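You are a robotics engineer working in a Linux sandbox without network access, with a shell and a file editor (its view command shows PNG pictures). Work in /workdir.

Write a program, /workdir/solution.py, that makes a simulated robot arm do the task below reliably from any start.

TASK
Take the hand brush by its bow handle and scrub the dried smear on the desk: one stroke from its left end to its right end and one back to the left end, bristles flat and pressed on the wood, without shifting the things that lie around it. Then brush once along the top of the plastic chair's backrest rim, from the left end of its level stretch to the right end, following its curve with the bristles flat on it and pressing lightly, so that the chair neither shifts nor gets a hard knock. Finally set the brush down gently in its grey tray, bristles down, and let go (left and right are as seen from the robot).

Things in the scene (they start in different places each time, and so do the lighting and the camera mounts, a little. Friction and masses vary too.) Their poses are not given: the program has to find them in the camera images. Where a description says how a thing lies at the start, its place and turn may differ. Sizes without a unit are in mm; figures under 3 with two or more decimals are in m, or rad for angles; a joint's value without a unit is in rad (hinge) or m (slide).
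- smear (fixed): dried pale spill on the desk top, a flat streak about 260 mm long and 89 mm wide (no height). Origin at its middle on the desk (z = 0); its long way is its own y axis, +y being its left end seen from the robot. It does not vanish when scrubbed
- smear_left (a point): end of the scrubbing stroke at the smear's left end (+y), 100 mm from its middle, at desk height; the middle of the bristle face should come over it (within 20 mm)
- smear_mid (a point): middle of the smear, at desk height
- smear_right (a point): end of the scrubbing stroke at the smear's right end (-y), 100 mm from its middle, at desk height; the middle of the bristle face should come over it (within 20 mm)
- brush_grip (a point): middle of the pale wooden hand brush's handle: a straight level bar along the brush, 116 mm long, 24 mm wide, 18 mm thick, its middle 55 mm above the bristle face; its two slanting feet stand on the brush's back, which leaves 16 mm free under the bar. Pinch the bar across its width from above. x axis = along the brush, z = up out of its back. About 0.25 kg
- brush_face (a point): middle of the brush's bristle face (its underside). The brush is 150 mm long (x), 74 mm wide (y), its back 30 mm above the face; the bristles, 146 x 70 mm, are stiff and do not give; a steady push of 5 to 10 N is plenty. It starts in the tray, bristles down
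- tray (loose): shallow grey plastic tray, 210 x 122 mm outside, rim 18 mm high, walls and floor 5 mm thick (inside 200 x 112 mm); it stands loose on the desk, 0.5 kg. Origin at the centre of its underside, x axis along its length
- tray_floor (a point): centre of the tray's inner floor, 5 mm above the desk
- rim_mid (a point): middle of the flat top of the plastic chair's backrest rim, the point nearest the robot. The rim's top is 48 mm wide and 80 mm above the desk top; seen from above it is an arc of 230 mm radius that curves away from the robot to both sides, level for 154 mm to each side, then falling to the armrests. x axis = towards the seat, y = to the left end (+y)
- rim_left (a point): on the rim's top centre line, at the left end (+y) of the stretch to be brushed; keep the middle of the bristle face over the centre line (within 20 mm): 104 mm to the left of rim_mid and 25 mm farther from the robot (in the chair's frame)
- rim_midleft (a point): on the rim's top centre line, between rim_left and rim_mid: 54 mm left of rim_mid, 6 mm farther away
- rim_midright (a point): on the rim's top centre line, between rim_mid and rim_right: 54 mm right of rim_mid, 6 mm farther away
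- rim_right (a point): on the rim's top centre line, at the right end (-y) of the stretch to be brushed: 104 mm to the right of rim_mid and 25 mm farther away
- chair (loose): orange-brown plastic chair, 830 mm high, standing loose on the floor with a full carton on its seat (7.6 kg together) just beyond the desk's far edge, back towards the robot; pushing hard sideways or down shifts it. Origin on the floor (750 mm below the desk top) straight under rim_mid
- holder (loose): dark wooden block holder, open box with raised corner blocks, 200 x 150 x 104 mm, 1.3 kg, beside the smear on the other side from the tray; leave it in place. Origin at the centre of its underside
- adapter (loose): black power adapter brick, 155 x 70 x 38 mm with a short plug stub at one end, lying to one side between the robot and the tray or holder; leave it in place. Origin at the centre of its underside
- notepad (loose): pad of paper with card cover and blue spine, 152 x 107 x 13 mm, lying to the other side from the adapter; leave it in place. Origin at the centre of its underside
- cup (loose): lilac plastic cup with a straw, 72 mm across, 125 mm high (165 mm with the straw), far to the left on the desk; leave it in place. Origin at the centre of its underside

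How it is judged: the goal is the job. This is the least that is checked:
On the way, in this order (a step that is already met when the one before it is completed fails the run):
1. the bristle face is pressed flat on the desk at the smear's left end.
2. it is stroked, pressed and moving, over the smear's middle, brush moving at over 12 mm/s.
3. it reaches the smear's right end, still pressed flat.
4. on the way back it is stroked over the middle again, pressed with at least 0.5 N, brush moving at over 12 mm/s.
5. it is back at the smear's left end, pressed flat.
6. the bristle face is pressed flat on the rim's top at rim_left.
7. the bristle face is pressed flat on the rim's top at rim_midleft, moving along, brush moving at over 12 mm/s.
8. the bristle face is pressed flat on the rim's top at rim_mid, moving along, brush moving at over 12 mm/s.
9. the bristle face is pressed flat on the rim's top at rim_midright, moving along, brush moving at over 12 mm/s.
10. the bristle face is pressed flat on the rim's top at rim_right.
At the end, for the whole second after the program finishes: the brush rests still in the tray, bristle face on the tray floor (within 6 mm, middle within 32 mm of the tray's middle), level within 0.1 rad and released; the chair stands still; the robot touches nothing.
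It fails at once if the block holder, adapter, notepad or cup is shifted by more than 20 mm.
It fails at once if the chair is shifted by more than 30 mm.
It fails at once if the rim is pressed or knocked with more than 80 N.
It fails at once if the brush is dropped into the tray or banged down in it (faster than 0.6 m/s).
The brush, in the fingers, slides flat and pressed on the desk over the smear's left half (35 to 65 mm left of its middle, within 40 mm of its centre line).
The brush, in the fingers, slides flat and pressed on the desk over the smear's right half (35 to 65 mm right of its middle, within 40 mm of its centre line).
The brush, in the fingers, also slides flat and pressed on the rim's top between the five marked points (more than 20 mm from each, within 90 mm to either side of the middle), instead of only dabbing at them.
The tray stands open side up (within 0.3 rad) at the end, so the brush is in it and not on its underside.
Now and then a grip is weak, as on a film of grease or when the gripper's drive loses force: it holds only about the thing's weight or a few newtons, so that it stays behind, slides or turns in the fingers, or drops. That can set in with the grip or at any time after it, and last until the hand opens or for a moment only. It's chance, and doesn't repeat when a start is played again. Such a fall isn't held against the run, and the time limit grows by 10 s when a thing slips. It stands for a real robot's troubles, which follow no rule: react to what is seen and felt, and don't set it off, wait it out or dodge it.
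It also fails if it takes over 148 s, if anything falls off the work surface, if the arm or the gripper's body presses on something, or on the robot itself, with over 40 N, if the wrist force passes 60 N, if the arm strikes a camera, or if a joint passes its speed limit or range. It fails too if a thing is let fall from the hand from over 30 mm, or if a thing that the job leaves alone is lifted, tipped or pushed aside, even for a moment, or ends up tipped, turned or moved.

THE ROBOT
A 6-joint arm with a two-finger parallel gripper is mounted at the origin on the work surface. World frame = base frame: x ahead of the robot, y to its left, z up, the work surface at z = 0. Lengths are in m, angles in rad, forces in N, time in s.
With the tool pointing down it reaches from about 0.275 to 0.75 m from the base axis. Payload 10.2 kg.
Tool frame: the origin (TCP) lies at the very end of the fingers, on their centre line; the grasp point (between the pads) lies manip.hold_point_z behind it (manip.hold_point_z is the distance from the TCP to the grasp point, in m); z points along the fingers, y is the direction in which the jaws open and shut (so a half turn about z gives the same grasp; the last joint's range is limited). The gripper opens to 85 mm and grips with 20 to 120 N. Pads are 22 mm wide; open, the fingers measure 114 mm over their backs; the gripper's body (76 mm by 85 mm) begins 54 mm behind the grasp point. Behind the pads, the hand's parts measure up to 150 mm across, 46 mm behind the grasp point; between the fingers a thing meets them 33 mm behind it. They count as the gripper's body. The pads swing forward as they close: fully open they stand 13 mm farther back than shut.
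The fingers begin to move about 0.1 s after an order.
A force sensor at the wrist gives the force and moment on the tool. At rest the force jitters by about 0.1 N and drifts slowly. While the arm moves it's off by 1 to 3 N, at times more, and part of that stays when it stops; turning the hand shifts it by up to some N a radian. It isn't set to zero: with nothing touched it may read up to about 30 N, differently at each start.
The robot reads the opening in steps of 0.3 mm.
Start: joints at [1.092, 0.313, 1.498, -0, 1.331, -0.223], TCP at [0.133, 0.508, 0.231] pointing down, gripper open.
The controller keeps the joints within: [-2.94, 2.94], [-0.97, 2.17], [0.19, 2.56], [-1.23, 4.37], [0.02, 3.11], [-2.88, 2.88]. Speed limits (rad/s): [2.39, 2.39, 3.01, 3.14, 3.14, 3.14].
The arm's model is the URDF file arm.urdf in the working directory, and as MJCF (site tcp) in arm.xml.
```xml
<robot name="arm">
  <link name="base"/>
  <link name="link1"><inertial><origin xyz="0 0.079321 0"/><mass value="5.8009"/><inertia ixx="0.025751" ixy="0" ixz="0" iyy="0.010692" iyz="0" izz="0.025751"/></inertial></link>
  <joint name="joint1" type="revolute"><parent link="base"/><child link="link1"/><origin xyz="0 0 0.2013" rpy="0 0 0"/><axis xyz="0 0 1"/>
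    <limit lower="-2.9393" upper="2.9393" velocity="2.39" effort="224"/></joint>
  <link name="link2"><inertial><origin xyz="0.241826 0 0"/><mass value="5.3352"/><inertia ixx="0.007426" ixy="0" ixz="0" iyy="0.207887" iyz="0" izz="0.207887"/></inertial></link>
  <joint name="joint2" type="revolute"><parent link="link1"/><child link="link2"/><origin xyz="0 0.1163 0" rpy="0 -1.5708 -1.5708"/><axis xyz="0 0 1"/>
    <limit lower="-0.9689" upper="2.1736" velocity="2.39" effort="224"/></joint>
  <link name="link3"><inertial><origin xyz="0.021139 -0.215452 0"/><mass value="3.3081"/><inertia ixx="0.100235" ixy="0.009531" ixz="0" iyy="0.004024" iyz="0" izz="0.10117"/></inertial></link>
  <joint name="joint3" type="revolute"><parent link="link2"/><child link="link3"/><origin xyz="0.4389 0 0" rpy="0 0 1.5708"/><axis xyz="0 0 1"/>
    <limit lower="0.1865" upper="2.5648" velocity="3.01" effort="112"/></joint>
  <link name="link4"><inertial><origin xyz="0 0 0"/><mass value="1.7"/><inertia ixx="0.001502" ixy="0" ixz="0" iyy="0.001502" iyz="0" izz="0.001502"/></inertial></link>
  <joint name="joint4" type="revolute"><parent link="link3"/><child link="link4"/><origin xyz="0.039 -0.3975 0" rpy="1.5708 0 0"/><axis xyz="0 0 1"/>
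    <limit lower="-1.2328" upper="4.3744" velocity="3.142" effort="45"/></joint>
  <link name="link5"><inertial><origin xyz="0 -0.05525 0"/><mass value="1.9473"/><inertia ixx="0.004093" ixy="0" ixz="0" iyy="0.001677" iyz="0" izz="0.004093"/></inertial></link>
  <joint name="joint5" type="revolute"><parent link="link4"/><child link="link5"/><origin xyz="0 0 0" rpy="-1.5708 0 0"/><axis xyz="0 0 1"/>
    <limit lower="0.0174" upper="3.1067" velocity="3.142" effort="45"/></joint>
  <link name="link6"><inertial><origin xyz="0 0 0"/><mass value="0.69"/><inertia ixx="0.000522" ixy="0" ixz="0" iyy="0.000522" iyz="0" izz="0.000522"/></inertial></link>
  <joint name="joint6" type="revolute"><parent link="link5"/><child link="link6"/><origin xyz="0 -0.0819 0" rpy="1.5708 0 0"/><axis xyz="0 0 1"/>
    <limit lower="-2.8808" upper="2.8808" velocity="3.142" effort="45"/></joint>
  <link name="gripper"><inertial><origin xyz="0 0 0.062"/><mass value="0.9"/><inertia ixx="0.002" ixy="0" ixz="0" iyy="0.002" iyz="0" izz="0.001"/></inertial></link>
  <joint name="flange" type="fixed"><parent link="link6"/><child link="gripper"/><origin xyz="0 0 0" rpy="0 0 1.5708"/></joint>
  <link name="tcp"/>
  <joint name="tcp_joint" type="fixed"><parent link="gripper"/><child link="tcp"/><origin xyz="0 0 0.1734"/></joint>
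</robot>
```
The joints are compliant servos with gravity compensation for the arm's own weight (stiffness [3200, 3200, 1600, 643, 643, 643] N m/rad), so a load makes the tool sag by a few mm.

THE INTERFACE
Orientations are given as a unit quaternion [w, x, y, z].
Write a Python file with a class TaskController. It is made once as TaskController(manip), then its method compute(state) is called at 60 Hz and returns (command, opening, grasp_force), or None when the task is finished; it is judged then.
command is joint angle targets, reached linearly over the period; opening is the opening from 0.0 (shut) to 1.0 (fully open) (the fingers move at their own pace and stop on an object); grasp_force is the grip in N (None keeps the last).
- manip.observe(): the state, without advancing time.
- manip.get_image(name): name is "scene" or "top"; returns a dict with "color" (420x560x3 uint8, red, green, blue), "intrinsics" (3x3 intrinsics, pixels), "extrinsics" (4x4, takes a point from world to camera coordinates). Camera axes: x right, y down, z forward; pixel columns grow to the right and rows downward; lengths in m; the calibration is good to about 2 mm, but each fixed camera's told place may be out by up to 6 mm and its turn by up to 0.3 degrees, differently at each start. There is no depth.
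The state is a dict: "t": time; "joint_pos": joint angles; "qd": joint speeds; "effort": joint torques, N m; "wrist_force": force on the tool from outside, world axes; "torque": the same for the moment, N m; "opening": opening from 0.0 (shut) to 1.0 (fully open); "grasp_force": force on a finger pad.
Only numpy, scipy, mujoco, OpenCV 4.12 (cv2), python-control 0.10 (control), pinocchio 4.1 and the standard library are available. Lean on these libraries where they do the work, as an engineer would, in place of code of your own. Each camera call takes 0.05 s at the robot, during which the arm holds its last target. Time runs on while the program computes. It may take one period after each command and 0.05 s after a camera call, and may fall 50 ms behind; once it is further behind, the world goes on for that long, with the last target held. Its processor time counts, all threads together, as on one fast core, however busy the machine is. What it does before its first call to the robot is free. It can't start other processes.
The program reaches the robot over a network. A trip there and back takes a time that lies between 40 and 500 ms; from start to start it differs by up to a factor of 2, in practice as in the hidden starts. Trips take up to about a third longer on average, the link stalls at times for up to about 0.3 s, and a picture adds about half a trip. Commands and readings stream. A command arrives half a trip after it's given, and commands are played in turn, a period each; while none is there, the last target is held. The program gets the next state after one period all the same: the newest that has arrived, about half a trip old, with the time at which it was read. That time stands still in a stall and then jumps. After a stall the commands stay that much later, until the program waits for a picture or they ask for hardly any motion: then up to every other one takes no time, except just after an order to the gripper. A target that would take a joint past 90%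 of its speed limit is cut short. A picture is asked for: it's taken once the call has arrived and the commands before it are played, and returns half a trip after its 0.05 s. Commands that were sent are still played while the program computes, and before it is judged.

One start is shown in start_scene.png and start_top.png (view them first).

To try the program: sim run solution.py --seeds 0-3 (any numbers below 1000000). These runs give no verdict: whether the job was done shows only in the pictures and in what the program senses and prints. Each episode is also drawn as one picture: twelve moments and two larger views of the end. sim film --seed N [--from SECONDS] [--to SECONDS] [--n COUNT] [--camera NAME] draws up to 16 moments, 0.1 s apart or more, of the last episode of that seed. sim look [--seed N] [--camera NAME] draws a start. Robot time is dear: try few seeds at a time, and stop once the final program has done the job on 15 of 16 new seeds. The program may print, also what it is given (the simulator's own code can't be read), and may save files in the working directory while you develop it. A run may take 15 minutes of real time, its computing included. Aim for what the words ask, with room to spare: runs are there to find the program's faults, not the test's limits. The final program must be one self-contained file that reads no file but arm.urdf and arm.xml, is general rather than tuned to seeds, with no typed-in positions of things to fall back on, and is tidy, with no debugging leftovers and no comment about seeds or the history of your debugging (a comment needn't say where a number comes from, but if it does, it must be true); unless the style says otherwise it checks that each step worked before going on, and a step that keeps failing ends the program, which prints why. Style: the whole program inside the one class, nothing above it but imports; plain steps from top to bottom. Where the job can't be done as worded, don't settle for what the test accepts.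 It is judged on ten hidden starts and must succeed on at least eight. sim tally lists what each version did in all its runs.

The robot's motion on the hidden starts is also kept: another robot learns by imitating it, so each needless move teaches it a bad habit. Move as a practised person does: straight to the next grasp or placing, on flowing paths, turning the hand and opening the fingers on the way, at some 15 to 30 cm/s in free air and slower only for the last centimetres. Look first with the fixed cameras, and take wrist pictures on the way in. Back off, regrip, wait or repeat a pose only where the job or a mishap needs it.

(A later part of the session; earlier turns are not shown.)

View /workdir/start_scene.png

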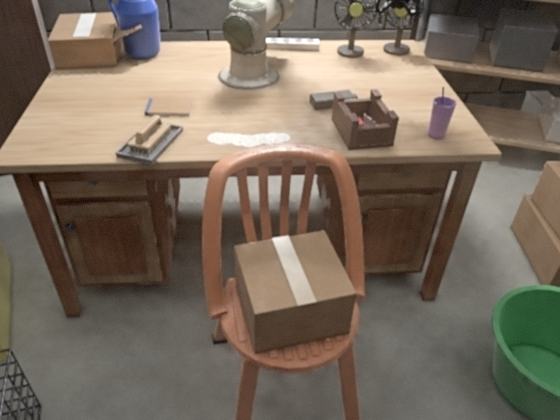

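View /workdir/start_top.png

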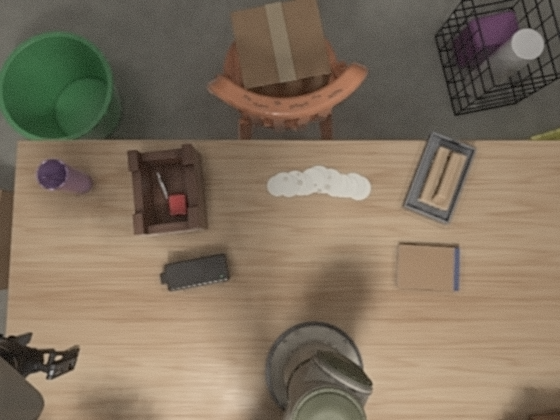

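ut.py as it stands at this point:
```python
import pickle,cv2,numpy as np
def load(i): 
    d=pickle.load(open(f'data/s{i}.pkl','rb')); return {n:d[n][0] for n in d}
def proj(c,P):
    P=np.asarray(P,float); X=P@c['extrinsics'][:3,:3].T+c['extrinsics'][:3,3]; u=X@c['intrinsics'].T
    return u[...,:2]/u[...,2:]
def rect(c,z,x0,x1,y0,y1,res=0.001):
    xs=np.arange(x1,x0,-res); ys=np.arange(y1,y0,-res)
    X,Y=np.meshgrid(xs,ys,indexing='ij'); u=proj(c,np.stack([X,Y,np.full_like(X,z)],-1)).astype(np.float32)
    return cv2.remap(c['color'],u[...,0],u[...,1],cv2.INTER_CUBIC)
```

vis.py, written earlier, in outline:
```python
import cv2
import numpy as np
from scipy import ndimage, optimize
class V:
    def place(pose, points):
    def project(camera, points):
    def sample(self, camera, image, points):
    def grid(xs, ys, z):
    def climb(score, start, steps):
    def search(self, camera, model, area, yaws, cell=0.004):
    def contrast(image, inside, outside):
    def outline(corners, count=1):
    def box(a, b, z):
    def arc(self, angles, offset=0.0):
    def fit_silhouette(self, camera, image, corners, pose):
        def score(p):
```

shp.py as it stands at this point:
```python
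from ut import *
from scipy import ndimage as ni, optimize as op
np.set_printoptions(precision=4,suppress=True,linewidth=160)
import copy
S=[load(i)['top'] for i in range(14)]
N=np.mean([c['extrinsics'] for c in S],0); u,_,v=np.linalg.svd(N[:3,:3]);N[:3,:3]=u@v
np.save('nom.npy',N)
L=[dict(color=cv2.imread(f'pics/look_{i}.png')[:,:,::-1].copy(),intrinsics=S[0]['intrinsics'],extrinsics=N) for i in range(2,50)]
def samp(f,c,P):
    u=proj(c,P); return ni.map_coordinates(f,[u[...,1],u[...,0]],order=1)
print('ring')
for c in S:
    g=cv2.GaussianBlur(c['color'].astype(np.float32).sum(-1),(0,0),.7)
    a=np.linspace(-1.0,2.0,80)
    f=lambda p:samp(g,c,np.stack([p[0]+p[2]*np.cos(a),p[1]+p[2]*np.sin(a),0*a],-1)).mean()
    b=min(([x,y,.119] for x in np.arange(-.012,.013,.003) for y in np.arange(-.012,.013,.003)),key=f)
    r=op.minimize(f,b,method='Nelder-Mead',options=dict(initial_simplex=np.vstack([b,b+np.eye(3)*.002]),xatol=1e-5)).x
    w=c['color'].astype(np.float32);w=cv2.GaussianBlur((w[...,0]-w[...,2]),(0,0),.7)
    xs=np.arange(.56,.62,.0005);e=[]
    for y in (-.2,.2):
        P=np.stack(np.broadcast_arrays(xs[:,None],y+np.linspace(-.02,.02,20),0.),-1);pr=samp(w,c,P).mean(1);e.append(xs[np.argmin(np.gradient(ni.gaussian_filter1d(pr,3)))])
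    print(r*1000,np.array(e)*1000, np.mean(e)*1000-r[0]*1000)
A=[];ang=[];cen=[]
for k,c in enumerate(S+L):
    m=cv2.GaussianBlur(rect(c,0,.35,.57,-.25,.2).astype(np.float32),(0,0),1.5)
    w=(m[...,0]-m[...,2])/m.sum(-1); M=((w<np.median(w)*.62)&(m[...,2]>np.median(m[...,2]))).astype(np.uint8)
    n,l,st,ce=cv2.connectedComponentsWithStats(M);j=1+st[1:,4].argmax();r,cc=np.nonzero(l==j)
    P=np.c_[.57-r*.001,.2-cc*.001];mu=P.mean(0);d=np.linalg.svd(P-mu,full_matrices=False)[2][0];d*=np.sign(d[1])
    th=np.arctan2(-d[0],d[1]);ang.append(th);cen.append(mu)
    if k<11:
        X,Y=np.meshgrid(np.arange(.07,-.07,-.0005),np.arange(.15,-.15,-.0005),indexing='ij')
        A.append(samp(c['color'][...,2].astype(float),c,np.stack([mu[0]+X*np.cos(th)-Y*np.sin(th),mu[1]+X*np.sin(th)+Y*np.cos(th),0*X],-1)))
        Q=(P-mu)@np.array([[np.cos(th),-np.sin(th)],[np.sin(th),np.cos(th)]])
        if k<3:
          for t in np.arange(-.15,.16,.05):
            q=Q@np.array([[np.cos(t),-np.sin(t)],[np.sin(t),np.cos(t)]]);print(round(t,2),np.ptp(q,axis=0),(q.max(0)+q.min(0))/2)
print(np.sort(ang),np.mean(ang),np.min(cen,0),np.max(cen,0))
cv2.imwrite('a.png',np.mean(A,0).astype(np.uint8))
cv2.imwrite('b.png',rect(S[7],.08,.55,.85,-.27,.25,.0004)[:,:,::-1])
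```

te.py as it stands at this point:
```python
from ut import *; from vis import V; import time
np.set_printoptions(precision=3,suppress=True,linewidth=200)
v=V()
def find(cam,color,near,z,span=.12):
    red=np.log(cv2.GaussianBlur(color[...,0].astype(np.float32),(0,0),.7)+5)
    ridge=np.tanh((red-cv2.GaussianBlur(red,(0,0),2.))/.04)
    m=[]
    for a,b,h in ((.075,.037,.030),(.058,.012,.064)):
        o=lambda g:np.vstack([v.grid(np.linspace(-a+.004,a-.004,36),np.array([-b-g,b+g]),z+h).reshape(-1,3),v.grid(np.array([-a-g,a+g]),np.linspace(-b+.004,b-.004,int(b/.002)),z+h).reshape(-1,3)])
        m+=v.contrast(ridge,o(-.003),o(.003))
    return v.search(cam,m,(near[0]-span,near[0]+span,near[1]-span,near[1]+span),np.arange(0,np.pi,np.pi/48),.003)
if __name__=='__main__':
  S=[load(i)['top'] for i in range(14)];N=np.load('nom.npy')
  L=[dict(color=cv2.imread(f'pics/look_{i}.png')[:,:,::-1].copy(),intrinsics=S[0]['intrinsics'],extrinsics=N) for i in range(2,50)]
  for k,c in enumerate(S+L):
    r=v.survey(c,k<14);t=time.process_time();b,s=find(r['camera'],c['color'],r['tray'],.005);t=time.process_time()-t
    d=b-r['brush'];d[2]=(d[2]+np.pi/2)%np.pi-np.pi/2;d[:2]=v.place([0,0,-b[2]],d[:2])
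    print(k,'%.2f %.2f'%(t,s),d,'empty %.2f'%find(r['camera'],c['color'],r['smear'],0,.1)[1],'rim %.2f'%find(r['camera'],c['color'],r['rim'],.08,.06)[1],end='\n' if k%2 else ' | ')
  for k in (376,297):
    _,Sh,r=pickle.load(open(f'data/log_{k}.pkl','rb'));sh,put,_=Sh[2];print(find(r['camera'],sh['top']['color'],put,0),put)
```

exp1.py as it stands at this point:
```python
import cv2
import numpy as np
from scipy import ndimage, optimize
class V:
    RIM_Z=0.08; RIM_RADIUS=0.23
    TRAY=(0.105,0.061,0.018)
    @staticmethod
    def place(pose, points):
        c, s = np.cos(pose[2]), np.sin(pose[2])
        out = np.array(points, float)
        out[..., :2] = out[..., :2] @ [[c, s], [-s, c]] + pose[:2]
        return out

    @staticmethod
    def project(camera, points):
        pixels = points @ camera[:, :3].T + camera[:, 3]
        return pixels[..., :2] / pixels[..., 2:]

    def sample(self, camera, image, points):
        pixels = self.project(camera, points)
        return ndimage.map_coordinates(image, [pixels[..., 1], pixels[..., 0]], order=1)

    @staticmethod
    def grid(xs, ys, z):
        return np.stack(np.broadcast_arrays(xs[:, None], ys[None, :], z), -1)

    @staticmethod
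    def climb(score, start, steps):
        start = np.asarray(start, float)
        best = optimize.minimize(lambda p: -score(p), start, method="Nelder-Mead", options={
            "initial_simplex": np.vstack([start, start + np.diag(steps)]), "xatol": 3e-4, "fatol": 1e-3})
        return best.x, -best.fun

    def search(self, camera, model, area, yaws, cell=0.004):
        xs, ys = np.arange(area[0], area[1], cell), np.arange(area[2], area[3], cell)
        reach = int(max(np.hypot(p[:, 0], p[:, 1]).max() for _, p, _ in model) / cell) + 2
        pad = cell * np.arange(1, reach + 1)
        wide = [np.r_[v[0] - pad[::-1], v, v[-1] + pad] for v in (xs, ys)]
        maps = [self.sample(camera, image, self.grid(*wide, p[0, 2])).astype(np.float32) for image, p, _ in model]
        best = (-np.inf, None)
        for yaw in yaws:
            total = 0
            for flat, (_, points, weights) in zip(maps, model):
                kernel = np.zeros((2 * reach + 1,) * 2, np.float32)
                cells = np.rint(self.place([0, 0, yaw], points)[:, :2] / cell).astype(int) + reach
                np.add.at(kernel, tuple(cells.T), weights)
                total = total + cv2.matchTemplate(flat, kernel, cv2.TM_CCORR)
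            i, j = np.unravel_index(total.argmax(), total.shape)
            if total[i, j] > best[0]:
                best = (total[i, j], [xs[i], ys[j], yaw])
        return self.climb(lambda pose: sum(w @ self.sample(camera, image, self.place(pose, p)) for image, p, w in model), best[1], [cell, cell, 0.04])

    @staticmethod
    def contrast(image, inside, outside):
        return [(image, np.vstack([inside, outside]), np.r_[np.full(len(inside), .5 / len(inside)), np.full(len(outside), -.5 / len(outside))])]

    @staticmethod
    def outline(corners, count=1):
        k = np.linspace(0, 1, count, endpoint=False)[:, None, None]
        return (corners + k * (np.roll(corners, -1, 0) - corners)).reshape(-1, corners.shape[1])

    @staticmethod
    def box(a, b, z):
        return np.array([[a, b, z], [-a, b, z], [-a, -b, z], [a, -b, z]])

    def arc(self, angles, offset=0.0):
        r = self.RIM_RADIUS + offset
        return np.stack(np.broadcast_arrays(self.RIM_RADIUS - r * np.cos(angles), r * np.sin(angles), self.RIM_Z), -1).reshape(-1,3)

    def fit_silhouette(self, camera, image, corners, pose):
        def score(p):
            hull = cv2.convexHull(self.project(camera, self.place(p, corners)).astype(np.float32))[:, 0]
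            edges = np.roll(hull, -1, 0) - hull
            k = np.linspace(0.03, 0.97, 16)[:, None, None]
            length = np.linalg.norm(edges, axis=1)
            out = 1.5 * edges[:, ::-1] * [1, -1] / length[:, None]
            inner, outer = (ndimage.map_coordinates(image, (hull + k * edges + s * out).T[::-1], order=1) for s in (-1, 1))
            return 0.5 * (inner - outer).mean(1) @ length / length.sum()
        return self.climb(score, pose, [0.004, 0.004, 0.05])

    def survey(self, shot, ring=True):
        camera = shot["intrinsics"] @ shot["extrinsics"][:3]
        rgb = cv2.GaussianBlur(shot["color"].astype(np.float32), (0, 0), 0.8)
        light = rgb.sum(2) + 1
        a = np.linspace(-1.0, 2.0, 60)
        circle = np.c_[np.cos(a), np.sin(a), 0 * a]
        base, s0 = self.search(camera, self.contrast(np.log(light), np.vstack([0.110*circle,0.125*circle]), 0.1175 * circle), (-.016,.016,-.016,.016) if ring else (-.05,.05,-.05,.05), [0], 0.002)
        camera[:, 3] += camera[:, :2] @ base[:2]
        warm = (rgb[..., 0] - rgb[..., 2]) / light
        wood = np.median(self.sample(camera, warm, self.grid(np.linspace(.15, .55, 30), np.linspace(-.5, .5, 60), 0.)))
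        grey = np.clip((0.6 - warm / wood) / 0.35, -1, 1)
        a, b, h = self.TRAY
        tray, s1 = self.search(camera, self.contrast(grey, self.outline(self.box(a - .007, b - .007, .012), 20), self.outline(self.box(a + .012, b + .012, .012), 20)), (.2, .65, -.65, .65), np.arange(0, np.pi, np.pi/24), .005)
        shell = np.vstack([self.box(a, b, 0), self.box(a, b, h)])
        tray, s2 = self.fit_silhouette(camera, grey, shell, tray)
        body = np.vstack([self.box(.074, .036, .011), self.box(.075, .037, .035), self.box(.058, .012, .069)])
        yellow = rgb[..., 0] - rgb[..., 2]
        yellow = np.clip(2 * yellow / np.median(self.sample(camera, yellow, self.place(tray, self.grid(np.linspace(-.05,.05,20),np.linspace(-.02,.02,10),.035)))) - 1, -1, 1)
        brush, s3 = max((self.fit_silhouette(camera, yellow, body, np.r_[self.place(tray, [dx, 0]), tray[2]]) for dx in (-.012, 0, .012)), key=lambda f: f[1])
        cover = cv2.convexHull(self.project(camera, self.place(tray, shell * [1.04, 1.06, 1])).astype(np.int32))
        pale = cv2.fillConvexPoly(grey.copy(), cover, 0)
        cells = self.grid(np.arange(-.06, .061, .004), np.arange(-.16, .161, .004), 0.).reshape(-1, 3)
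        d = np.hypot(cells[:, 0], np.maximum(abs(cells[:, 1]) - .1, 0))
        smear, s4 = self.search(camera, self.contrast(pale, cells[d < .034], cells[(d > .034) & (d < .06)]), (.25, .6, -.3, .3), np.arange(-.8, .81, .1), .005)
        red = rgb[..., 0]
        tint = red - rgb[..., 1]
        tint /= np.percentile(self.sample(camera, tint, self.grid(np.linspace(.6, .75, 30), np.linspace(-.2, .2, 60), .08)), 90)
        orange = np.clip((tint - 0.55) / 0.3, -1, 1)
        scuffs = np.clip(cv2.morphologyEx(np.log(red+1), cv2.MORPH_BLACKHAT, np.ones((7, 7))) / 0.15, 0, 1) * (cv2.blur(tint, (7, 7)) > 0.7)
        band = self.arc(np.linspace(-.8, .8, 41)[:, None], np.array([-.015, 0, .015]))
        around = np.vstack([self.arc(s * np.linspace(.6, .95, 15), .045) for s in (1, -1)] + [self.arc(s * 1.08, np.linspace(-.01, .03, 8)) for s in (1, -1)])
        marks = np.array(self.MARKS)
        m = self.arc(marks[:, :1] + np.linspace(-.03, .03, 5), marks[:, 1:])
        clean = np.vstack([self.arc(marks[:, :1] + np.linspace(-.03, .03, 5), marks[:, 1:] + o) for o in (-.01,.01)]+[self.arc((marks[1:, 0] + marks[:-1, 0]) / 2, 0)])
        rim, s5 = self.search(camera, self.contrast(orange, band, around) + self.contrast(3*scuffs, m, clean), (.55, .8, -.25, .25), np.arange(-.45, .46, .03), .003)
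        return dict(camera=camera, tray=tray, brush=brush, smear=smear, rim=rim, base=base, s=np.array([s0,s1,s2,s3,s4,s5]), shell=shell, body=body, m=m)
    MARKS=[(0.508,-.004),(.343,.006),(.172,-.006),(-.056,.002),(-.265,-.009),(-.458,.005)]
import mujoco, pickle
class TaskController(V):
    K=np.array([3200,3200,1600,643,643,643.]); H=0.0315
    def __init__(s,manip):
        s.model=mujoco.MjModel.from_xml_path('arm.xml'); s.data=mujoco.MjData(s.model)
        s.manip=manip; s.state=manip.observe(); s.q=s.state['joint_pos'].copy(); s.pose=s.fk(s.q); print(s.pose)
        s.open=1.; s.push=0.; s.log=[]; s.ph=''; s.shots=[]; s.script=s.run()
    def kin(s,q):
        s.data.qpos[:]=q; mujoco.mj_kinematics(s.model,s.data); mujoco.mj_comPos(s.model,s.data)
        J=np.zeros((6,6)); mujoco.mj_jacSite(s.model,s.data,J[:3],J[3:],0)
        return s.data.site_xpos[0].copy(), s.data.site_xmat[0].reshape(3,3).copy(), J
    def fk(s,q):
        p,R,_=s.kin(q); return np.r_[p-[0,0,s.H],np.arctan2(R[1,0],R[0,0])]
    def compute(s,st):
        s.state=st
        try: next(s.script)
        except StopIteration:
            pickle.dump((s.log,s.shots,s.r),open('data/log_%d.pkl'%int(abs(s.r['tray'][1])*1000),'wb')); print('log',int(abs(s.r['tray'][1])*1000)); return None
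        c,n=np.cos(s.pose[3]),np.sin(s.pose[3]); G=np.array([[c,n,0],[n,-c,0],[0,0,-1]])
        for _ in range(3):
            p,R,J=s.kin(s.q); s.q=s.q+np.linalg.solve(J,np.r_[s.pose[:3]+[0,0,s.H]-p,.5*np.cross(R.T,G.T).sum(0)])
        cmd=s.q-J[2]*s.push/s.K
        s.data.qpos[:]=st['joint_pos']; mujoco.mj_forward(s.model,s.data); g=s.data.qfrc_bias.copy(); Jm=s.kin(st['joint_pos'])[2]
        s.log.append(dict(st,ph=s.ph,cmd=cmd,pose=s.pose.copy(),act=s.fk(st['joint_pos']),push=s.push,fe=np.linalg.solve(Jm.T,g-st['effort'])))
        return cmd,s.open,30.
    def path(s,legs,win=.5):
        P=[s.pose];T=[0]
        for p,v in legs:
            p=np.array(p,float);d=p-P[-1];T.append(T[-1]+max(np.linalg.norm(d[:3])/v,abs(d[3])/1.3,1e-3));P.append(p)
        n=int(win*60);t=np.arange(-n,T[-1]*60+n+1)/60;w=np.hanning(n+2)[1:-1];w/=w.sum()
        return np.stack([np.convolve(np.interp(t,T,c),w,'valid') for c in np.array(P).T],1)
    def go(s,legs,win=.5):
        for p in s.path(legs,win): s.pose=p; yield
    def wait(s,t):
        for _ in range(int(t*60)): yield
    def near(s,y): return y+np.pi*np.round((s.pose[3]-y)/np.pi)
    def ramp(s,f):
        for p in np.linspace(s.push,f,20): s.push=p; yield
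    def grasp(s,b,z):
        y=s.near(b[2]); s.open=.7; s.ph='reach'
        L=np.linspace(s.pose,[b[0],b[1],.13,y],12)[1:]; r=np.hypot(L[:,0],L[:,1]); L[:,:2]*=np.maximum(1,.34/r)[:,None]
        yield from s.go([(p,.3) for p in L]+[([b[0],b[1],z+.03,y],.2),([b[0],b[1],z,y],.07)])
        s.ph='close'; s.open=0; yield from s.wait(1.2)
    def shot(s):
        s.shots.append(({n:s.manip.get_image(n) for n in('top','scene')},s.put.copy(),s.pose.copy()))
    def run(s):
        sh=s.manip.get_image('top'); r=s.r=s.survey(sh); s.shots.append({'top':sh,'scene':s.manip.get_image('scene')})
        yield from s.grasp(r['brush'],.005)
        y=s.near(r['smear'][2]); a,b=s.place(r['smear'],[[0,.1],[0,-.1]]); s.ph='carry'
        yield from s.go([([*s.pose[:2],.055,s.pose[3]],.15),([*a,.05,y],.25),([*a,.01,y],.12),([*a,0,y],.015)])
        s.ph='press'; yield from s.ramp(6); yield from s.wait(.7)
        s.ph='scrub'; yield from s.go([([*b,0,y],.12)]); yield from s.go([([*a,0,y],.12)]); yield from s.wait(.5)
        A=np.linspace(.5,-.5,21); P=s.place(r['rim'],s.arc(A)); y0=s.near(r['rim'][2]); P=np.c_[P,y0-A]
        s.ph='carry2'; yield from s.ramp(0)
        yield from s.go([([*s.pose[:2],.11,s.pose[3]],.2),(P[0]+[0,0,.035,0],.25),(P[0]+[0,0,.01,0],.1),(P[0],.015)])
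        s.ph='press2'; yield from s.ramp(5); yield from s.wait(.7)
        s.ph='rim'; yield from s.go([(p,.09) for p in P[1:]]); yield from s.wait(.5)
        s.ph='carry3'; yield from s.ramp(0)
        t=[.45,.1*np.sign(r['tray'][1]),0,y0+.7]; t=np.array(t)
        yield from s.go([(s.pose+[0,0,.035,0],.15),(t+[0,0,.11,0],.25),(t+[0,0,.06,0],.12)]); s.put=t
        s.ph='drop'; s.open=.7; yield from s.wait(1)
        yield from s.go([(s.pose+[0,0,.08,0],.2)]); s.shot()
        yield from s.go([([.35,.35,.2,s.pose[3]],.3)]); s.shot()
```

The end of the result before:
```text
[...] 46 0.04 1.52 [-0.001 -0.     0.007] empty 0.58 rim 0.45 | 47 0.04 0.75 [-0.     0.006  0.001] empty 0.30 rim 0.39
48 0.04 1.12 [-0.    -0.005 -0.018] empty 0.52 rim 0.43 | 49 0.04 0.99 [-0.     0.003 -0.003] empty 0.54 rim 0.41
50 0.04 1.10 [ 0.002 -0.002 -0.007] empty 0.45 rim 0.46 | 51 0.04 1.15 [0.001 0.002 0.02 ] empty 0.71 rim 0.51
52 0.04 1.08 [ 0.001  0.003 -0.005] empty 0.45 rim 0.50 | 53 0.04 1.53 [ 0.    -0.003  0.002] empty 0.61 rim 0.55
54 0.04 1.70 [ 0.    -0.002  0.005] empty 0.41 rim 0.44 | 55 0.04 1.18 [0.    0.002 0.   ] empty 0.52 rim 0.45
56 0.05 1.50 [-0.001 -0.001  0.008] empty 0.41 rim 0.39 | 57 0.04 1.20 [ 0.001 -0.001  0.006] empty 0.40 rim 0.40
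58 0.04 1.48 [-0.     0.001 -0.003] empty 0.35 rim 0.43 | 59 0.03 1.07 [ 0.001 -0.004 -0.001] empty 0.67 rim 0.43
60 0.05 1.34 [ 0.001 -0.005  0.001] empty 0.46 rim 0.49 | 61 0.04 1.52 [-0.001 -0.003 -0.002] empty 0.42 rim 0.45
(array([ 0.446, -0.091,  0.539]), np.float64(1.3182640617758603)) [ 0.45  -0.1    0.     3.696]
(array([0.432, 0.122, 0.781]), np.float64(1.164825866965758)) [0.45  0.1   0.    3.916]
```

```bash
cd /workdir; cat > solution.py <<'E'
from collections import deque

import cv2
import mujoco
import numpy as np
from scipy import ndimage, optimize


class TaskController:
    """Scrubs the smear, brushes the chair's rim and puts the brush back in its tray.

    The steps are generators that yield once per control period. The hand always points down, so
    its pose is (x, y, z, yaw) of the bristle face of a properly held brush. Things seen in the top
    camera have poses (x, y, yaw). The brush is held crosswise to each stroke, so that the drag
    bears on the faces of the pads.
    """

    RATE = 60
    STIFFNESS = np.array([3200.0, 3200.0, 1600.0, 643.0, 643.0, 643.0])
    TIP_HEIGHT = 0.0315      # fingertips over the bristle face, just clear of the brush's back
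    GRIP = 20.0              # light, so that the bar slides in the pads before a press gets hard
    WIDE, AJAR, SHUT = 0.7, 0.45, 0.0
    CARRY_Z = 0.05           # clears the tray and the adapter
    LIFT = 0.045             # straight up, before any move sideways

    BRUSH = (0.075, 0.037, 0.030)    # half length, half width, height of the back
    BAR = (0.058, 0.012, 0.064)      # half length, half width, height of the top
    TRAY = (0.105, 0.061, 0.018)     # half length, half width, height of the rim
    WALL = 0.005                     # thickness of the tray's walls and floor
    SMEAR_END = 0.100
    RIM_Z, RIM_RADIUS, RIM_END = 0.080, 0.230, 0.50
    # The scuff marks on the rim's top: angle along the arc, distance out from its centre line.
    SCUFFS = np.array([(0.508, -0.004), (0.343, 0.006), (0.172, -0.006),
                       (-0.056, 0.002), (-0.265, -0.009), (-0.458, 0.005)])

    class Mishap(Exception):
        """A step did not work."""

    def __init__(self, manip):
        self.model = mujoco.MjModel.from_xml_path("arm.xml")
        self.data = mujoco.MjData(self.model)
        self.manip = manip
        self.q = np.array(manip.observe()["joint_pos"])
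        self.pose = self.forward(self.q)    # as commanded
        self.at = self.pose.copy()          # as last read
        self.opening = 1.0
        self.push = 0.0                     # commanded downward force
        self.readings = deque(maxlen=50)    # vertical wrist force, newest last
        self.pad_forces = deque(maxlen=4)
        self.free_force = 0.0               # the reading while the brush hangs free
        self.sag = 0.0                      # read height minus commanded height
        self.holding = False
        self.slipped = False                # the brush may hang lower or askew in the fingers
        self.brush = None                   # where to grasp it, or None when it must be looked for
        self.last_held = None
        self.script = self.run()

    def compute(self, state):
        self.feel(state)
        try:
            next(self.script)
        except StopIteration:
            return None
        return self.joint_targets(), self.opening, self.GRIP

    # ---------------------------------------------------------------- the job

    def run(self):
        for step in (self.survey, self.scrub_smear, self.brush_rim, self.put_away):
            for _ in range(4):
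                try:
                    yield from step()
                    break
                except self.Mishap as why:
                    print(f"{step.__name__}: {why}")
            else:
                print(f"Giving up: {step.__name__} keeps failing.")
                return
        print("Done: the brush is back in its tray.")

    def survey(self):
        shot = self.manip.get_image("top")
        picture = self.soften(shot)
        self.calibrate(shot, picture)
        self.tray = self.find_tray(picture, (0.2, 0.65, -0.65, 0.65))
        self.smear = self.find_smear(picture)
        self.rim = self.find_rim(picture)
        self.first_edges = self.edges(picture)
        pose, score = self.find_brush(self.first_edges, self.tray, self.WALL, 0.04)
        self.check(score > 0.5, "the brush is not seen in the tray")
        self.brush = np.insert(pose, 2, self.WALL)
        yield

    def scrub_smear(self):
        yield from self.pick_up()
        if self.smear_stroke(self.tray) is None:
            yield from self.slide_tray()
        left, right = self.smear_stroke(self.tray)
        left[3] = right[3] = self.nearest_turn(left)
        yield from self.land(left, self.CARRY_Z, force=8.0)
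        yield from self.stroke([[right], [left]], speed=0.12, force=8.0)

    def brush_rim(self):
        yield from self.pick_up()
        angles = np.linspace(self.RIM_END, -self.RIM_END, 21)
        line = np.c_[self.place(self.rim, self.arc(angles)), self.rim[2] - angles]
        line[:, 3] += self.nearest_turn(line[10]) - line[10, 3]
        yield from self.land(line[0], self.RIM_Z + 0.035, force=6.0)
        yield from self.stroke([line[1:]], speed=0.09, force=6.0)

    def put_away(self):
        yield from self.pick_up()
        spot = np.insert(self.tray, 2, self.WALL)
        spot[3] = self.nearest_turn(spot)
        yield from self.land(spot, self.CARRY_Z + self.WALL, force=6.0)
        yield from self.let_go(self.WIDE)
        yield from self.move([(self.pose + [0, 0, 0.08, 0], 0.18)])

    # ---------------------------------------------------------------- handling the brush

    def pick_up(self):
        """Leaves the brush in a sound grip, whatever happened before."""
        if self.holding:
            if self.weak and self.push > 0:
                print("The grip is weak: gripping afresh.")
                yield from self.regrip(self.pose[2])
            return
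        found_again = self.brush is None
        if found_again:
            yield from self.look_for_brush()
        grasp, self.brush = self.brush, None
        self.last_held = grasp.copy()
        grasp[3] = self.nearest_turn(grasp)
        self.opening = self.WIDE
        way = np.linspace(self.pose, grasp + [0, 0, 0.07, 0], 12)[1:]
        way[:, :2] *= np.maximum(1, 0.34 / np.hypot(way[:, 0], way[:, 1]))[:, None]
        legs = [(pose, 0.3) for pose in way] + [(grasp + [0, 0, 0.03, 0], 0.2), (grasp, 0.07)]
        yield from self.move(legs)
        yield from self.grip()
        self.sag = self.at[2] - self.pose[2]
        self.slipped = found_again

    def grip(self):
        """Shuts the fingers on the bar, once more if the grip feels weak."""
        for _ in range(3):
            self.opening = self.SHUT
            yield from self.wait(2.5, until=lambda: self.width < 0.03 and min(self.pad_forces) > 0.85 * self.GRIP)
            self.check(0.020 < self.width < 0.030, "the fingers did not close on the bar")
            if not self.weak:
                self.holding, self.slipped = True, False
                return
            print("The grip is weak: gripping afresh.")
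            yield from self.let_go(self.AJAR)
        raise self.Mishap("the grip stays weak")

    def let_go(self, opening):
        self.holding, self.opening = False, opening
        for self.push in np.linspace(self.push, 0, 10):
            yield
        yield from self.wait(2.5, until=lambda: self.width > 0.03)
        self.check(self.width > 0.03, "the fingers do not open")

    def regrip(self, height):
        """Lets the brush settle flat on the surface at this height and grips it there."""
        yield from self.let_go(self.AJAR)
        yield from self.move([([*self.pose[:2], height, self.pose[3]], 0.05)], blend=0.3)
        yield from self.grip()

    def land(self, spot, carry_z, force):
        """Carries the brush to the spot and presses it flat there."""
        up = [0, 0, 1, 0] * np.ones(4)
        here, self.push = self.pose.copy(), 0.0
        start = here + up * max(self.LIFT, carry_z - here[2] - 0.02)
        over = spot + up * (carry_z - spot[2])
        legs = [(start, 0.14)]
        if here[2] > carry_z:    # from the rim: back over the desk before coming down
            legs.append(([*self.place(self.smear, [0.03, 0.4 * (here[1] + spot[1]) / 2]), start[2] - 0.015,
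                          (start[3] + spot[3]) / 2], 0.25))
        legs += [(over, 0.25), (spot + 0.010 * up, 0.10), (spot, 0.014)]

        def wary():
            return self.slipped and np.linalg.norm(self.pose[:2] - spot[:2]) < 0.003

        def touched():
            if np.linalg.norm(self.at[:2] - spot[:2]) > 0.004 or self.at[2] > spot[2] + 0.034:
                self.tare()
                return False
            return self.load() > 5.0

        yield from self.move(legs, until=lambda: touched() or wary())
        if self.slipped and not touched():
            yield from self.move([(spot + 0.028 * up, 0.05), (spot, 0.005)], until=touched)

        # Lean on the surface; once it is felt, take the height that is read as its height.
        for tick in range(4 * self.RATE):
            if touched():
                break
            self.push = min(force, self.push + 0.4)
            if tick > self.RATE:
                self.pose[2] -= 0.002 / self.RATE
            yield from self.tick()
        else:
            raise self.Mishap("no surface is felt under the brush")
        self.pose[2], self.push = self.at[2] - self.sag, force
        if self.pose[2] - spot[2] > 0.0015 or self.weak:
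            print("The brush has slipped in the fingers: gripping afresh.")
            yield from self.regrip(spot[2])
            for self.push in np.linspace(0, force, 15):
                yield from self.tick()
        self.slipped = False

    def stroke(self, passes, speed, force):
        """Slides the brush along each list of poses in turn, trimming the push to the force felt."""
        height, end = self.pose[2], passes[-1][-1]
        pressed = []

        def trim():
            self.push = np.clip(self.push + (force - self.load()) / (1.5 * self.RATE), 1.0, force + 8.0)
            pressed.append(self.load(15) > 1.5)

        for poses in passes:
            for self.pose in self.path([([*p[:2], height, p[3]], speed) for p in poses], blend=0.4):
                trim()
                yield from self.tick()

        def arrived():
            return np.linalg.norm(self.at[:2] - end[:2]) < 0.006

        yield from self.wait(2.0, until=arrived)
        self.check(arrived(), "the stroke did not reach its end")
        self.check(np.mean(pressed[self.RATE:]) > 0.9, "the brush was not pressed throughout the stroke")

    def look_for_brush(self):
        """Moves the arm out of the top camera's view and finds the brush near where it was last held."""
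        near, self.opening, self.push = self.last_held, self.WIDE, 0.0
        aside = np.array([0.28, 0.38, 0.2, 0.0] if near[1] < 0.15 else [0.36, -0.22, 0.2, 0.0])
        aside[3] = self.nearest_turn([*aside[:3], self.pose[3]])
        if np.linalg.norm(self.pose[:3] - aside[:3]) > 0.01:
            above = np.array([*self.pose[:2], max(0.15, self.pose[2] + 0.05), self.pose[3]])
            yield from self.move([(above, 0.2), (aside, 0.3)])
        picture = self.soften(self.manip.get_image("top"))
        if np.linalg.norm(near[:2] - self.tray[:2]) < 0.2:
            x, y, _ = self.tray
            self.tray = self.find_tray(picture, (x - 0.1, x + 0.1, y - 0.1, y + 0.1))

        # Only what has changed since the start can be the brush, except in the tray, where it began.
        edges = self.edges(picture)
        changed = (cv2.GaussianBlur(abs(edges - self.first_edges), (0, 0), 3) > 0.25).astype(np.uint8)
        edges *= cv2.fillConvexPoly(changed, self.tray_outline(), 1)
        (pose, score), height = self.find_brush(edges, near, 0.0, 0.15), 0.0
        if pose[0] > self.rim[0] - 0.02:
            (pose, score), height = self.find_brush(edges, pose, self.RIM_Z, 0.06), self.RIM_Z
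        self.check(score > 0.6, "the brush is not seen standing on its bristles")

        # At the tray it may rest on the floor or on a wall, so grasp high enough for either.
        if self.gap(self.tray, pose) < 0.005:
            inside = self.place([0, 0, -self.tray[2]], self.place(pose, self.box(*self.BRUSH))[:, :2] - self.tray[:2])
            height = self.WALL if (abs(inside) < self.TRAY[:2]).all() else self.TRAY[2]
        self.brush = np.insert(pose, 2, height)

    # ---------------------------------------------------------------- room for the stroke

    def gap(self, tray, brush, sweep=0.0):
        """Clearance between the tray and the brush swept sideways; negative when they overlap."""
        a = self.place(tray, self.box(*self.TRAY))[:, :2]
        b = self.place(brush, self.box(self.BRUSH[0], self.BRUSH[1] + sweep, 0))[:, :2]
        turns = np.add.outer([tray[2], brush[2]], np.arange(4) * np.pi / 2).ravel()
        axes = np.array([np.cos(turns), np.sin(turns)])
        return ((a @ axes).min(0) - (b @ axes).max(0)).max()

    def smear_stroke(self, tray):
        """The stroke's two ends, drawn in a little if the tray is close; None if the tray is in the way."""
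        for cut in (0.0, 0.004, 0.008):
            if self.gap(tray, self.smear, self.SMEAR_END - cut) > 0.006:
                ends = np.array([self.SMEAR_END, -self.SMEAR_END])
                side = int(tray[1] < self.smear[1])
                ends[side] -= np.sign(ends[side]) * cut
                return [np.r_[self.place(self.smear, [0, end]), 0.0, self.smear[2]] for end in ends]
        return None

    def slide_tray(self):
        """Slides the tray off the stroke with the brush inside it, square against one of its walls."""
        self.check(self.gap(self.tray, self.pose[[0, 1, 3]]) < 0, "the tray covers an end of the smear")
        options = []
        for wall in range(4):
            turn = self.tray[2] + wall * np.pi / 2
            way = np.array([np.cos(turn), np.sin(turn), 0])
            play = self.TRAY[wall % 2] - self.WALL - self.BRUSH[wall % 2]
            for length in np.arange(0.01, 0.1, 0.005):
                if self.gap(self.tray + length * way, self.smear, self.SMEAR_END) > 0.008:
                    # The adapter and the notepad lie towards the robot, so that way costs more.
                    options.append((length * (1 + 2 * max(0, -way[0])), length, play, way))
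                    break
        self.check(options, "the tray covers the smear and can't be slid off it")
        _, length, play, way = min(options, key=lambda option: option[0])
        print(f"The tray is in the stroke's way: sliding it {1000 * length:.0f} mm.")
        start = np.insert(self.tray, 2, self.WALL + 0.003)
        start[3] += np.pi * np.round((self.pose[3] - start[3]) / np.pi)
        end = start + np.append(way, 0) * (length + play)
        self.tray = self.tray + length * way
        yield from self.move([(start, 0.05), (end, 0.05), (end - np.append(way, 0) * 0.005, 0.05)], blend=0.3)

    # ---------------------------------------------------------------- feeling

    def feel(self, state):
        self.at = self.forward(state["joint_pos"])
        self.width = 0.085 * state["opening"]
        self.readings.append(state["wrist_force"][2])
        self.pad_forces.append(state["grasp_force"])
        self.weak = max(self.pad_forces) < 0.8 * self.GRIP
        if self.holding and self.width > 0.02:
            self.last_held = self.at
            self.slipped |= self.weak

    def tare(self):
        self.free_force = np.median(self.readings)

    def load(self, count=5):
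        """The upward force on the bristles; the median rides out the jolts of a stalling link."""
        return np.median(list(self.readings)[-count:]) - self.free_force

    def check(self, condition, why):
        if not condition:
            raise self.Mishap(why)

    # ---------------------------------------------------------------- moving

    def tick(self):
        yield
        if self.holding and self.width < 0.015:
            self.holding = False
            raise self.Mishap("the brush has slipped out of the fingers")

    def wait(self, seconds, until):
        for _ in range(int(seconds * self.RATE)):
            if until():
                return
            yield from self.tick()

    def move(self, legs, blend=0.5, until=lambda: False):
        for self.pose in self.path(legs, blend):
            yield from self.tick()
            if until():
                return

    def path(self, legs, blend):
        """One pose per period along legs of (pose, speed), with corners and ends smoothed over blend seconds."""
        poses = np.array([self.pose] + [pose for pose, _ in legs])
        steps = np.diff(poses, axis=0)
        travel = np.linalg.norm(steps[:, :3], axis=1) / [speed for _, speed in legs]
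        times = np.r_[0, np.cumsum(np.maximum(travel, abs(steps[:, 3]) / 1.3) + 1e-6)]
        window = np.hanning(int(blend * self.RATE))
        ticks = np.arange(2 - len(window), times[-1] * self.RATE + len(window) - 1) / self.RATE
        return np.stack([np.convolve(np.interp(ticks, times, axis), window / window.sum(), "valid")
                         for axis in poses.T], axis=1)

    def nearest_turn(self, pose):
        """Of the half turns of this pose's yaw, the nearest one that keeps the last joint well within range."""
        yaws = pose[3] + np.pi * (np.round((self.pose[3] - pose[3]) / np.pi) + np.array([0, -1, 1]))
        swing = np.arctan2(pose[1], pose[0]) - np.arctan2(self.pose[1], self.pose[0])
        last_joint = self.q[5] + swing - (yaws - self.pose[3])
        return min(yaws[abs(last_joint) < 2.0], key=lambda yaw: abs(yaw - self.pose[3]))

    def kinematics(self, q):
        self.data.qpos[:] = q
        mujoco.mj_kinematics(self.model, self.data)
        mujoco.mj_comPos(self.model, self.data)
        tcp, jacobian = self.data.site("tcp"), np.zeros((6, 6))
        mujoco.mj_jacSite(self.model, self.data, jacobian[:3], jacobian[3:], tcp.id)
        return tcp.xpos - [0, 0, self.TIP_HEIGHT], tcp.xmat.reshape(3, 3), jacobian

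    def forward(self, q):
        position, axes, _ = self.kinematics(q)
        return np.append(position, np.arctan2(axes[1, 0], axes[0, 0]))

    def joint_targets(self):
        """Inverse kinematics, plus the deflection of the servos that makes the commanded push."""
        c, s = np.cos(self.pose[3]), np.sin(self.pose[3])
        wanted = np.array([[c, s, 0], [s, -c, 0], [0, 0, -1]])
        for _ in range(2):
            position, axes, jacobian = self.kinematics(self.q)
            error = np.r_[self.pose[:3] - position, 0.5 * np.cross(axes.T, wanted.T).sum(0)]
            self.q = self.q + np.linalg.solve(jacobian, error)
        return self.q - jacobian[2] * self.push / self.STIFFNESS

    # ---------------------------------------------------------------- seeing

    def calibrate(self, shot, picture):
        """Shifts the camera's told place so that the dark ring round the robot's base is at the origin."""
        self.camera = shot["intrinsics"] @ shot["extrinsics"][:3]
        angles = np.linspace(-1.0, 2.0, 60)
        circle = np.c_[np.cos(angles), np.sin(angles), 0 * angles]
        ring = self.contrast(np.log(picture.sum(2)), np.vstack([0.110 * circle, 0.125 * circle]), 0.1175 * circle)
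        base, score = self.search([ring], (-0.016, 0.016, -0.016, 0.016), [0.0], 0.002)
        if score > 0.1:
            self.camera[:, 3] += self.camera[:, :2] @ base[:2]

    def find_tray(self, picture, area):
        """A grey frame with wood around it."""
        inside, outside = (np.vstack([self.border(*self.TRAY[:2], self.TRAY[2] / 2, out) for out in offsets])
                           for offsets in ((-0.008, -0.004, -0.001), (0.003, 0.007, 0.011)))
        frame = self.contrast(self.greyness(picture), inside, outside)
        pose, score = self.search([frame], area, np.arange(24) * np.pi / 24, 0.005)
        self.check(score > 0.35, "the tray is not seen")
        return pose

    def find_smear(self, picture):
        """A colourless streak with wood around it; the tray may hide one end."""
        pale = cv2.fillConvexPoly(self.greyness(picture), self.tray_outline(), 0)
        cells = self.grid(np.arange(-0.06, 0.061, 0.004), np.arange(-0.16, 0.161, 0.004), 0.0).reshape(-1, 3)
        off = np.hypot(cells[:, 0], np.maximum(abs(cells[:, 1]) - self.SMEAR_END, 0))
        streak = self.contrast(pale, cells[off < 0.034], cells[(off > 0.034) & (off < 0.06)])
        pose, score = self.search([streak], (0.25, 0.6, -0.3, 0.3), np.linspace(-0.8, 0.8, 17), 0.005)
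        self.check(score > 0.45, "the smear is not seen")
        return pose

    def find_rim(self, picture):
        """A bright orange arc; its scuff marks fix where its middle is."""
        tint = picture[..., 0] - picture[..., 1]
        beyond_desk = self.grid(np.linspace(0.6, 0.75, 30), np.linspace(-0.2, 0.2, 60), self.RIM_Z)
        tint /= np.percentile(self.sample(tint, beyond_desk), 90)
        top = self.arc(np.linspace(-0.8, 0.8, 41)[:, None], np.array([-0.015, 0, 0.015]))
        around = np.vstack([self.arc(np.outer([1, -1], np.linspace(0.6, 0.95, 15)), 0.045),
                            self.arc(np.array([[1.08], [-1.08]]), np.linspace(-0.01, 0.03, 8))])
        band = self.contrast(np.clip((tint - 0.55) / 0.3, -1, 1), top, around)

        dark = cv2.morphologyEx(np.log(picture[..., 0]), cv2.MORPH_BLACKHAT, np.ones((7, 7)))
        dark = 3 * np.clip(dark / 0.15, 0, 1) * (cv2.blur(tint, (7, 7)) > 0.7)
        along, out = self.SCUFFS[:, :1] + np.linspace(-0.03, 0.03, 5), self.SCUFFS[:, 1:]
        clean = np.vstack([self.arc(along, out - 0.01), self.arc(along, out + 0.01),
                           self.arc((self.SCUFFS[1:, 0] + self.SCUFFS[:-1, 0]) / 2)])
        marks = self.contrast(dark, self.arc(along, out), clean)
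        pose, score = self.search([band, marks], (0.55, 0.8, -0.25, 0.25), np.linspace(-0.45, 0.45, 31), 0.003)
        self.check(score > 1.2, "the chair's rim is not seen")
        return pose

    def find_brush(self, edges, near, height, span):
        """The brush standing at this height: its back and its bar are each lighter than what borders them."""
        tops = [self.contrast(edges, self.border(a, b, height + z, -0.003), self.border(a, b, height + z, 0.003))
                for a, b, z in (self.BRUSH, self.BAR)]
        area = (near[0] - span, near[0] + span, near[1] - span, near[1] + span)
        return self.search(tops, area, np.arange(48) * np.pi / 48, 0.003)

    def search(self, terms, area, yaws, cell):
        """The best pose and score for terms of (image, level points, weights): on a grid, then refined."""
        reach = int(max(np.hypot(p[:, 0], p[:, 1]).max() for _, p, _ in terms) / cell) + 2
        xs, ys = (np.arange(low - reach * cell, high + reach * cell, cell) for low, high in (area[:2], area[2:]))
        maps = [self.sample(image, self.grid(xs, ys, p[0, 2])).astype(np.float32) for image, p, _ in terms]
        best, start = -np.inf, None
        for yaw in yaws:
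            total = 0
            for flat, (_, points, weights) in zip(maps, terms):
                kernel = np.zeros((2 * reach + 1, 2 * reach + 1), np.float32)
                cells = np.rint(self.place([0, 0, yaw], points)[:, :2] / cell).astype(int) + reach
                np.add.at(kernel, tuple(cells.T), weights)
                total = total + cv2.matchTemplate(flat, kernel, cv2.TM_CCORR)
            i, j = np.unravel_index(total.argmax(), total.shape)
            if total[i, j] > best:
                best, start = total[i, j], np.array([xs[i + reach], ys[j + reach], yaw])
        fit = optimize.minimize(
            lambda pose: -sum(w @ self.sample(image, self.place(pose, p)) for image, p, w in terms), start,
            method="Nelder-Mead", options={"xatol": 3e-4, "fatol": 1e-3,
                                           "initial_simplex": [start, *(start + np.diag([cell, cell, 0.04]))]})
        return fit.x, -fit.fun

    @staticmethod
    def contrast(image, high, low):
        """A search term that scores the image being high at some points and low at others."""
        weights = np.r_[np.full(len(high), 0.5 / len(high)), np.full(len(low), -0.5 / len(low))]
        return image, np.vstack([high, low]), weights

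    @staticmethod
    def soften(shot):
        return cv2.GaussianBlur(shot["color"].astype(np.float32), (0, 0), 0.8) + 1

    @staticmethod
    def edges(picture):
        """Towards +1 on the light side of an edge and -1 on its dark side."""
        red = np.log(picture[..., 0] + 4)
        return np.tanh((red - cv2.GaussianBlur(red, (0, 0), 2.0)) / 0.04)

    def greyness(self, picture):
        """+1 where the picture is colourless and -1 where it is as warm as the desk, in light or shade."""
        warmth = (picture[..., 0] - picture[..., 2]) / picture.sum(2)
        desk = self.grid(np.linspace(0.15, 0.55, 30), np.linspace(-0.5, 0.5, 60), 0.0)
        return np.clip((0.6 - warmth / np.percentile(self.sample(warmth, desk), 60)) / 0.35, -1, 1)

    def tray_outline(self):
        a, b, height = self.TRAY
        corners = np.vstack([self.box(a + 0.004, b + 0.004, z) for z in (0.0, height)])
        return cv2.convexHull(np.rint(self.project(self.place(self.tray, corners))).astype(np.int32))

    def project(self, points):
        pixels = points @ self.camera[:, :3].T + self.camera[:, 3]
        return pixels[..., :2] / pixels[..., 2:]

    def sample(self, image, points):
        pixels = self.project(points)
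        return ndimage.map_coordinates(image, [pixels[..., 1], pixels[..., 0]], order=1)

    # ---------------------------------------------------------------- shapes

    @staticmethod
    def place(pose, points):
        """Points in the frame of a thing at (x, y, yaw), in world coordinates."""
        c, s = np.cos(pose[2]), np.sin(pose[2])
        points = np.array(points, float)
        points[..., :2] = points[..., :2] @ [[c, s], [-s, c]] + pose[:2]
        return points

    @staticmethod
    def grid(xs, ys, z):
        return np.stack(np.broadcast_arrays(np.c_[xs], ys, z), axis=-1)

    @staticmethod
    def box(a, b, z):
        return np.array([[a, b, z], [-a, b, z], [-a, -b, z], [a, -b, z]])

    def border(self, a, b, z, out):
        """Points along the sides of a rectangle, moved outwards by out."""
        xs, ys = (np.linspace(0.004 - half, half - 0.004, int(half / 0.002)) for half in (a, b))
        sides = self.grid(xs, [-b - out, b + out], z), self.grid([-a - out, a + out], ys, z)
        return np.vstack([side.reshape(-1, 3) for side in sides])

    def arc(self, angles, out=0.0):
        """Points on the rim's top in the chair's frame, moved outwards from its centre line by out."""
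        radius = self.RIM_RADIUS + out
        x, y = self.RIM_RADIUS - radius * np.cos(angles), radius * np.sin(angles)
        return np.stack(np.broadcast_arrays(x, y, self.RIM_Z), axis=-1).reshape(-1, 3)
E
cat > tv2.py <<'E'
from ut import *; from vis import V; import solution, time
np.set_printoptions(precision=3,suppress=True,linewidth=200)
v=V();S=[load(i)['top'] for i in range(14)];N=np.load('nom.npy')
L=[dict(color=cv2.imread(f'pics/look_{i}.png')[:,:,::-1].copy(),intrinsics=S[0]['intrinsics'],extrinsics=N) for i in range(2,50)]
class M:
    def observe(s): return dict(joint_pos=np.array([1.092,0.313,1.498,0,1.331,-.223]))
    def get_image(s,n): return s.c
D=[];SC=[]
for k,c in enumerate(S+L):
    r=v.survey(c,k<14);m=M();m.c=dict(c);E=c['extrinsics'].copy();E[:3,3]+=E[:3,:2]@r['base'][:2];m.c['extrinsics']=E
    T=solution.TaskController(m);sc=[];o=T.search
    def srch(*a): x=o(*a);sc.append(x[1]);return x
    T.search=srch;t=time.process_time();next(T.survey());t=time.process_time()-t
    d=np.array([T.tray-r['tray'],T.brush[[0,1,3]]-r['brush'],T.smear-r['smear'],T.rim-r['rim']]);d[:,2]=(d[:,2]+np.pi/2)%np.pi-np.pi/2;D.append(d);SC.append(sc+[t])
    g=T.gap(T.tray,T.smear,.1)
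    if g<.03: print(k,'gap',g)
print(np.abs(D).max(0),np.std(D,0),np.min(SC,0),np.max(SC,0),sep='\n')
E
python tv2.py
cat > dev_tail.py <<'E'


import pickle, sys
_Base = TaskController
class TaskController(_Base):
    def __init__(s, m):
        s.log=[]; s.shots=[]; s.n=0; s.t0={}
        class W:
            observe=m.observe
            def get_image(_,n):
                x=m.get_image(n); s.shots.append(x); return x
        super().__init__(W())
    def phase(s):
        g=s.script; n=[]
        while g is not None and hasattr(g,'gi_code'): n.append(g.gi_code.co_name); g=g.gi_yieldfrom
        return '/'.join(x[:5] for x in n[1:] if x not in('tick','move','wait'))
    def fault(s,out,ph,k): return out
    def compute(s,st):
        out=super().compute(st)
        if out is None:
            key=int(abs(s.rim[1])*1e6)%10000
            pickle.dump((s.log,s.shots,dict(tray=s.tray,smear=s.smear,rim=s.rim,camera=s.camera)),open('data/log_%d.pkl'%key,'wb'))
            o='log %d tray %s'%(key,s.tray.round(2))
            for ph in('scrub/strok','brush/strok'):
                F=[l['load'] for l in s.log if l['ph']==ph][45:]
                if F: o+=' | %s N %s'%(ph[:5],np.percentile(F,[2,50,98]).round(1))
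            G=[l['grasp_force'] for l in s.log if l['hold']]
            print(o,'| grip %.0f-%.0f'%(min(G),max(G))); return None
        ph=s.phase(); s.t0[ph]=s.t0.get(ph,0)+1
        s.log.append(dict(st,ph=ph,pose=s.pose.copy(),act=s.at,load=s.load(),hold=s.holding,fe=np.array([s.load(),s.push,0])))
        return s.fault(out,ph,s.t0[ph])
E
cat > mk.sh <<'E'
cat solution.py dev_tail.py $1 > dev.py
E
sh mk.sh; sim run dev.py --seeds 1-2;  sim run dev.py --seeds 11
```

```text
11 gap -0.032402473197618464
19 gap 0.025671894017448488
23 gap -0.05045536548194626
37 gap 0.027395657916274463
58 gap 0.01587750671130779
[[0.002 0.003 0.027]
 [0.002 0.007 0.021]
 [0.001 0.001 0.002]
 [0.001 0.001 0.001]]
[[0.001 0.001 0.006]
 [0.001 0.002 0.007]
 [0.    0.    0.001]
 [0.    0.    0.   ]]
[0.12  0.384 0.678 1.889 0.728 0.261]
[0.521 0.75  0.801 2.341 1.685 0.341]
seed 1: stopped at 0.00 s: the program stopped with an error, or used up its computing time (0.0 s)
  peaks (forces smoothed over 0.04 s; joint_speed as a share of its limit): {'wrist_N': 0.0, 'joint_speed': 0.0}
  printed:
    Traceback (most recent call last):
      File "/workdir/dev.py", line 541, in __init__
        super().__init__(W())
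        ~~~~~~~~~~~~~~~~^^^^^
      File "/workdir/dev.py", line 43, in __init__
        self.q = np.array(manip.observe()["joint_pos"])
                          ~~~~~~~~~~~~~^^
    TypeError: make.<locals>.<lambda>() takes 0 positional arguments but 1 was given
seed 2: stopped at 0.00 s: the program stopped with an error, or used up its computing time (0.0 s)
  peaks (forces smoothed over 0.04 s; joint_speed as a share of its limit): {'wrist_N': 0.0, 'joint_speed': 0.0}
  printed:
    Traceback (most recent call last):
      File "/workdir/dev.py", line 541, in __init__
        super().__init__(W())
        ~~~~~~~~~~~~~~~~^^^^^
      File "/workdir/dev.py", line 43, in __init__
        self.q = np.array(manip.observe()["joint_pos"])
                          ~~~~~~~~~~~~~^^
    TypeError: make.<locals>.<lambda>() takes 0 positional arguments but 1 was given
2 run
seed 11: stopped at 0.00 s: the program stopped with an error, or used up its computing time (0.0 s)
  peaks (forces smoothed over 0.04 s; joint_speed as a share of its limit): {'wrist_N': 0.0, 'joint_speed': 0.0}
  printed:
    Traceback (most recent call last):
      File "/workdir/dev.py", line 541, in __init__
        super().__init__(W())
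        ~~~~~~~~~~~~~~~~^^^^^
      File "/workdir/dev.py", line 43, in __init__
        self.q = np.array(manip.observe()["joint_pos"])
                          ~~~~~~~~~~~~~^^
    TypeError: make.<locals>.<lambda>() takes 0 positional arguments but 1 was given
1 run
```

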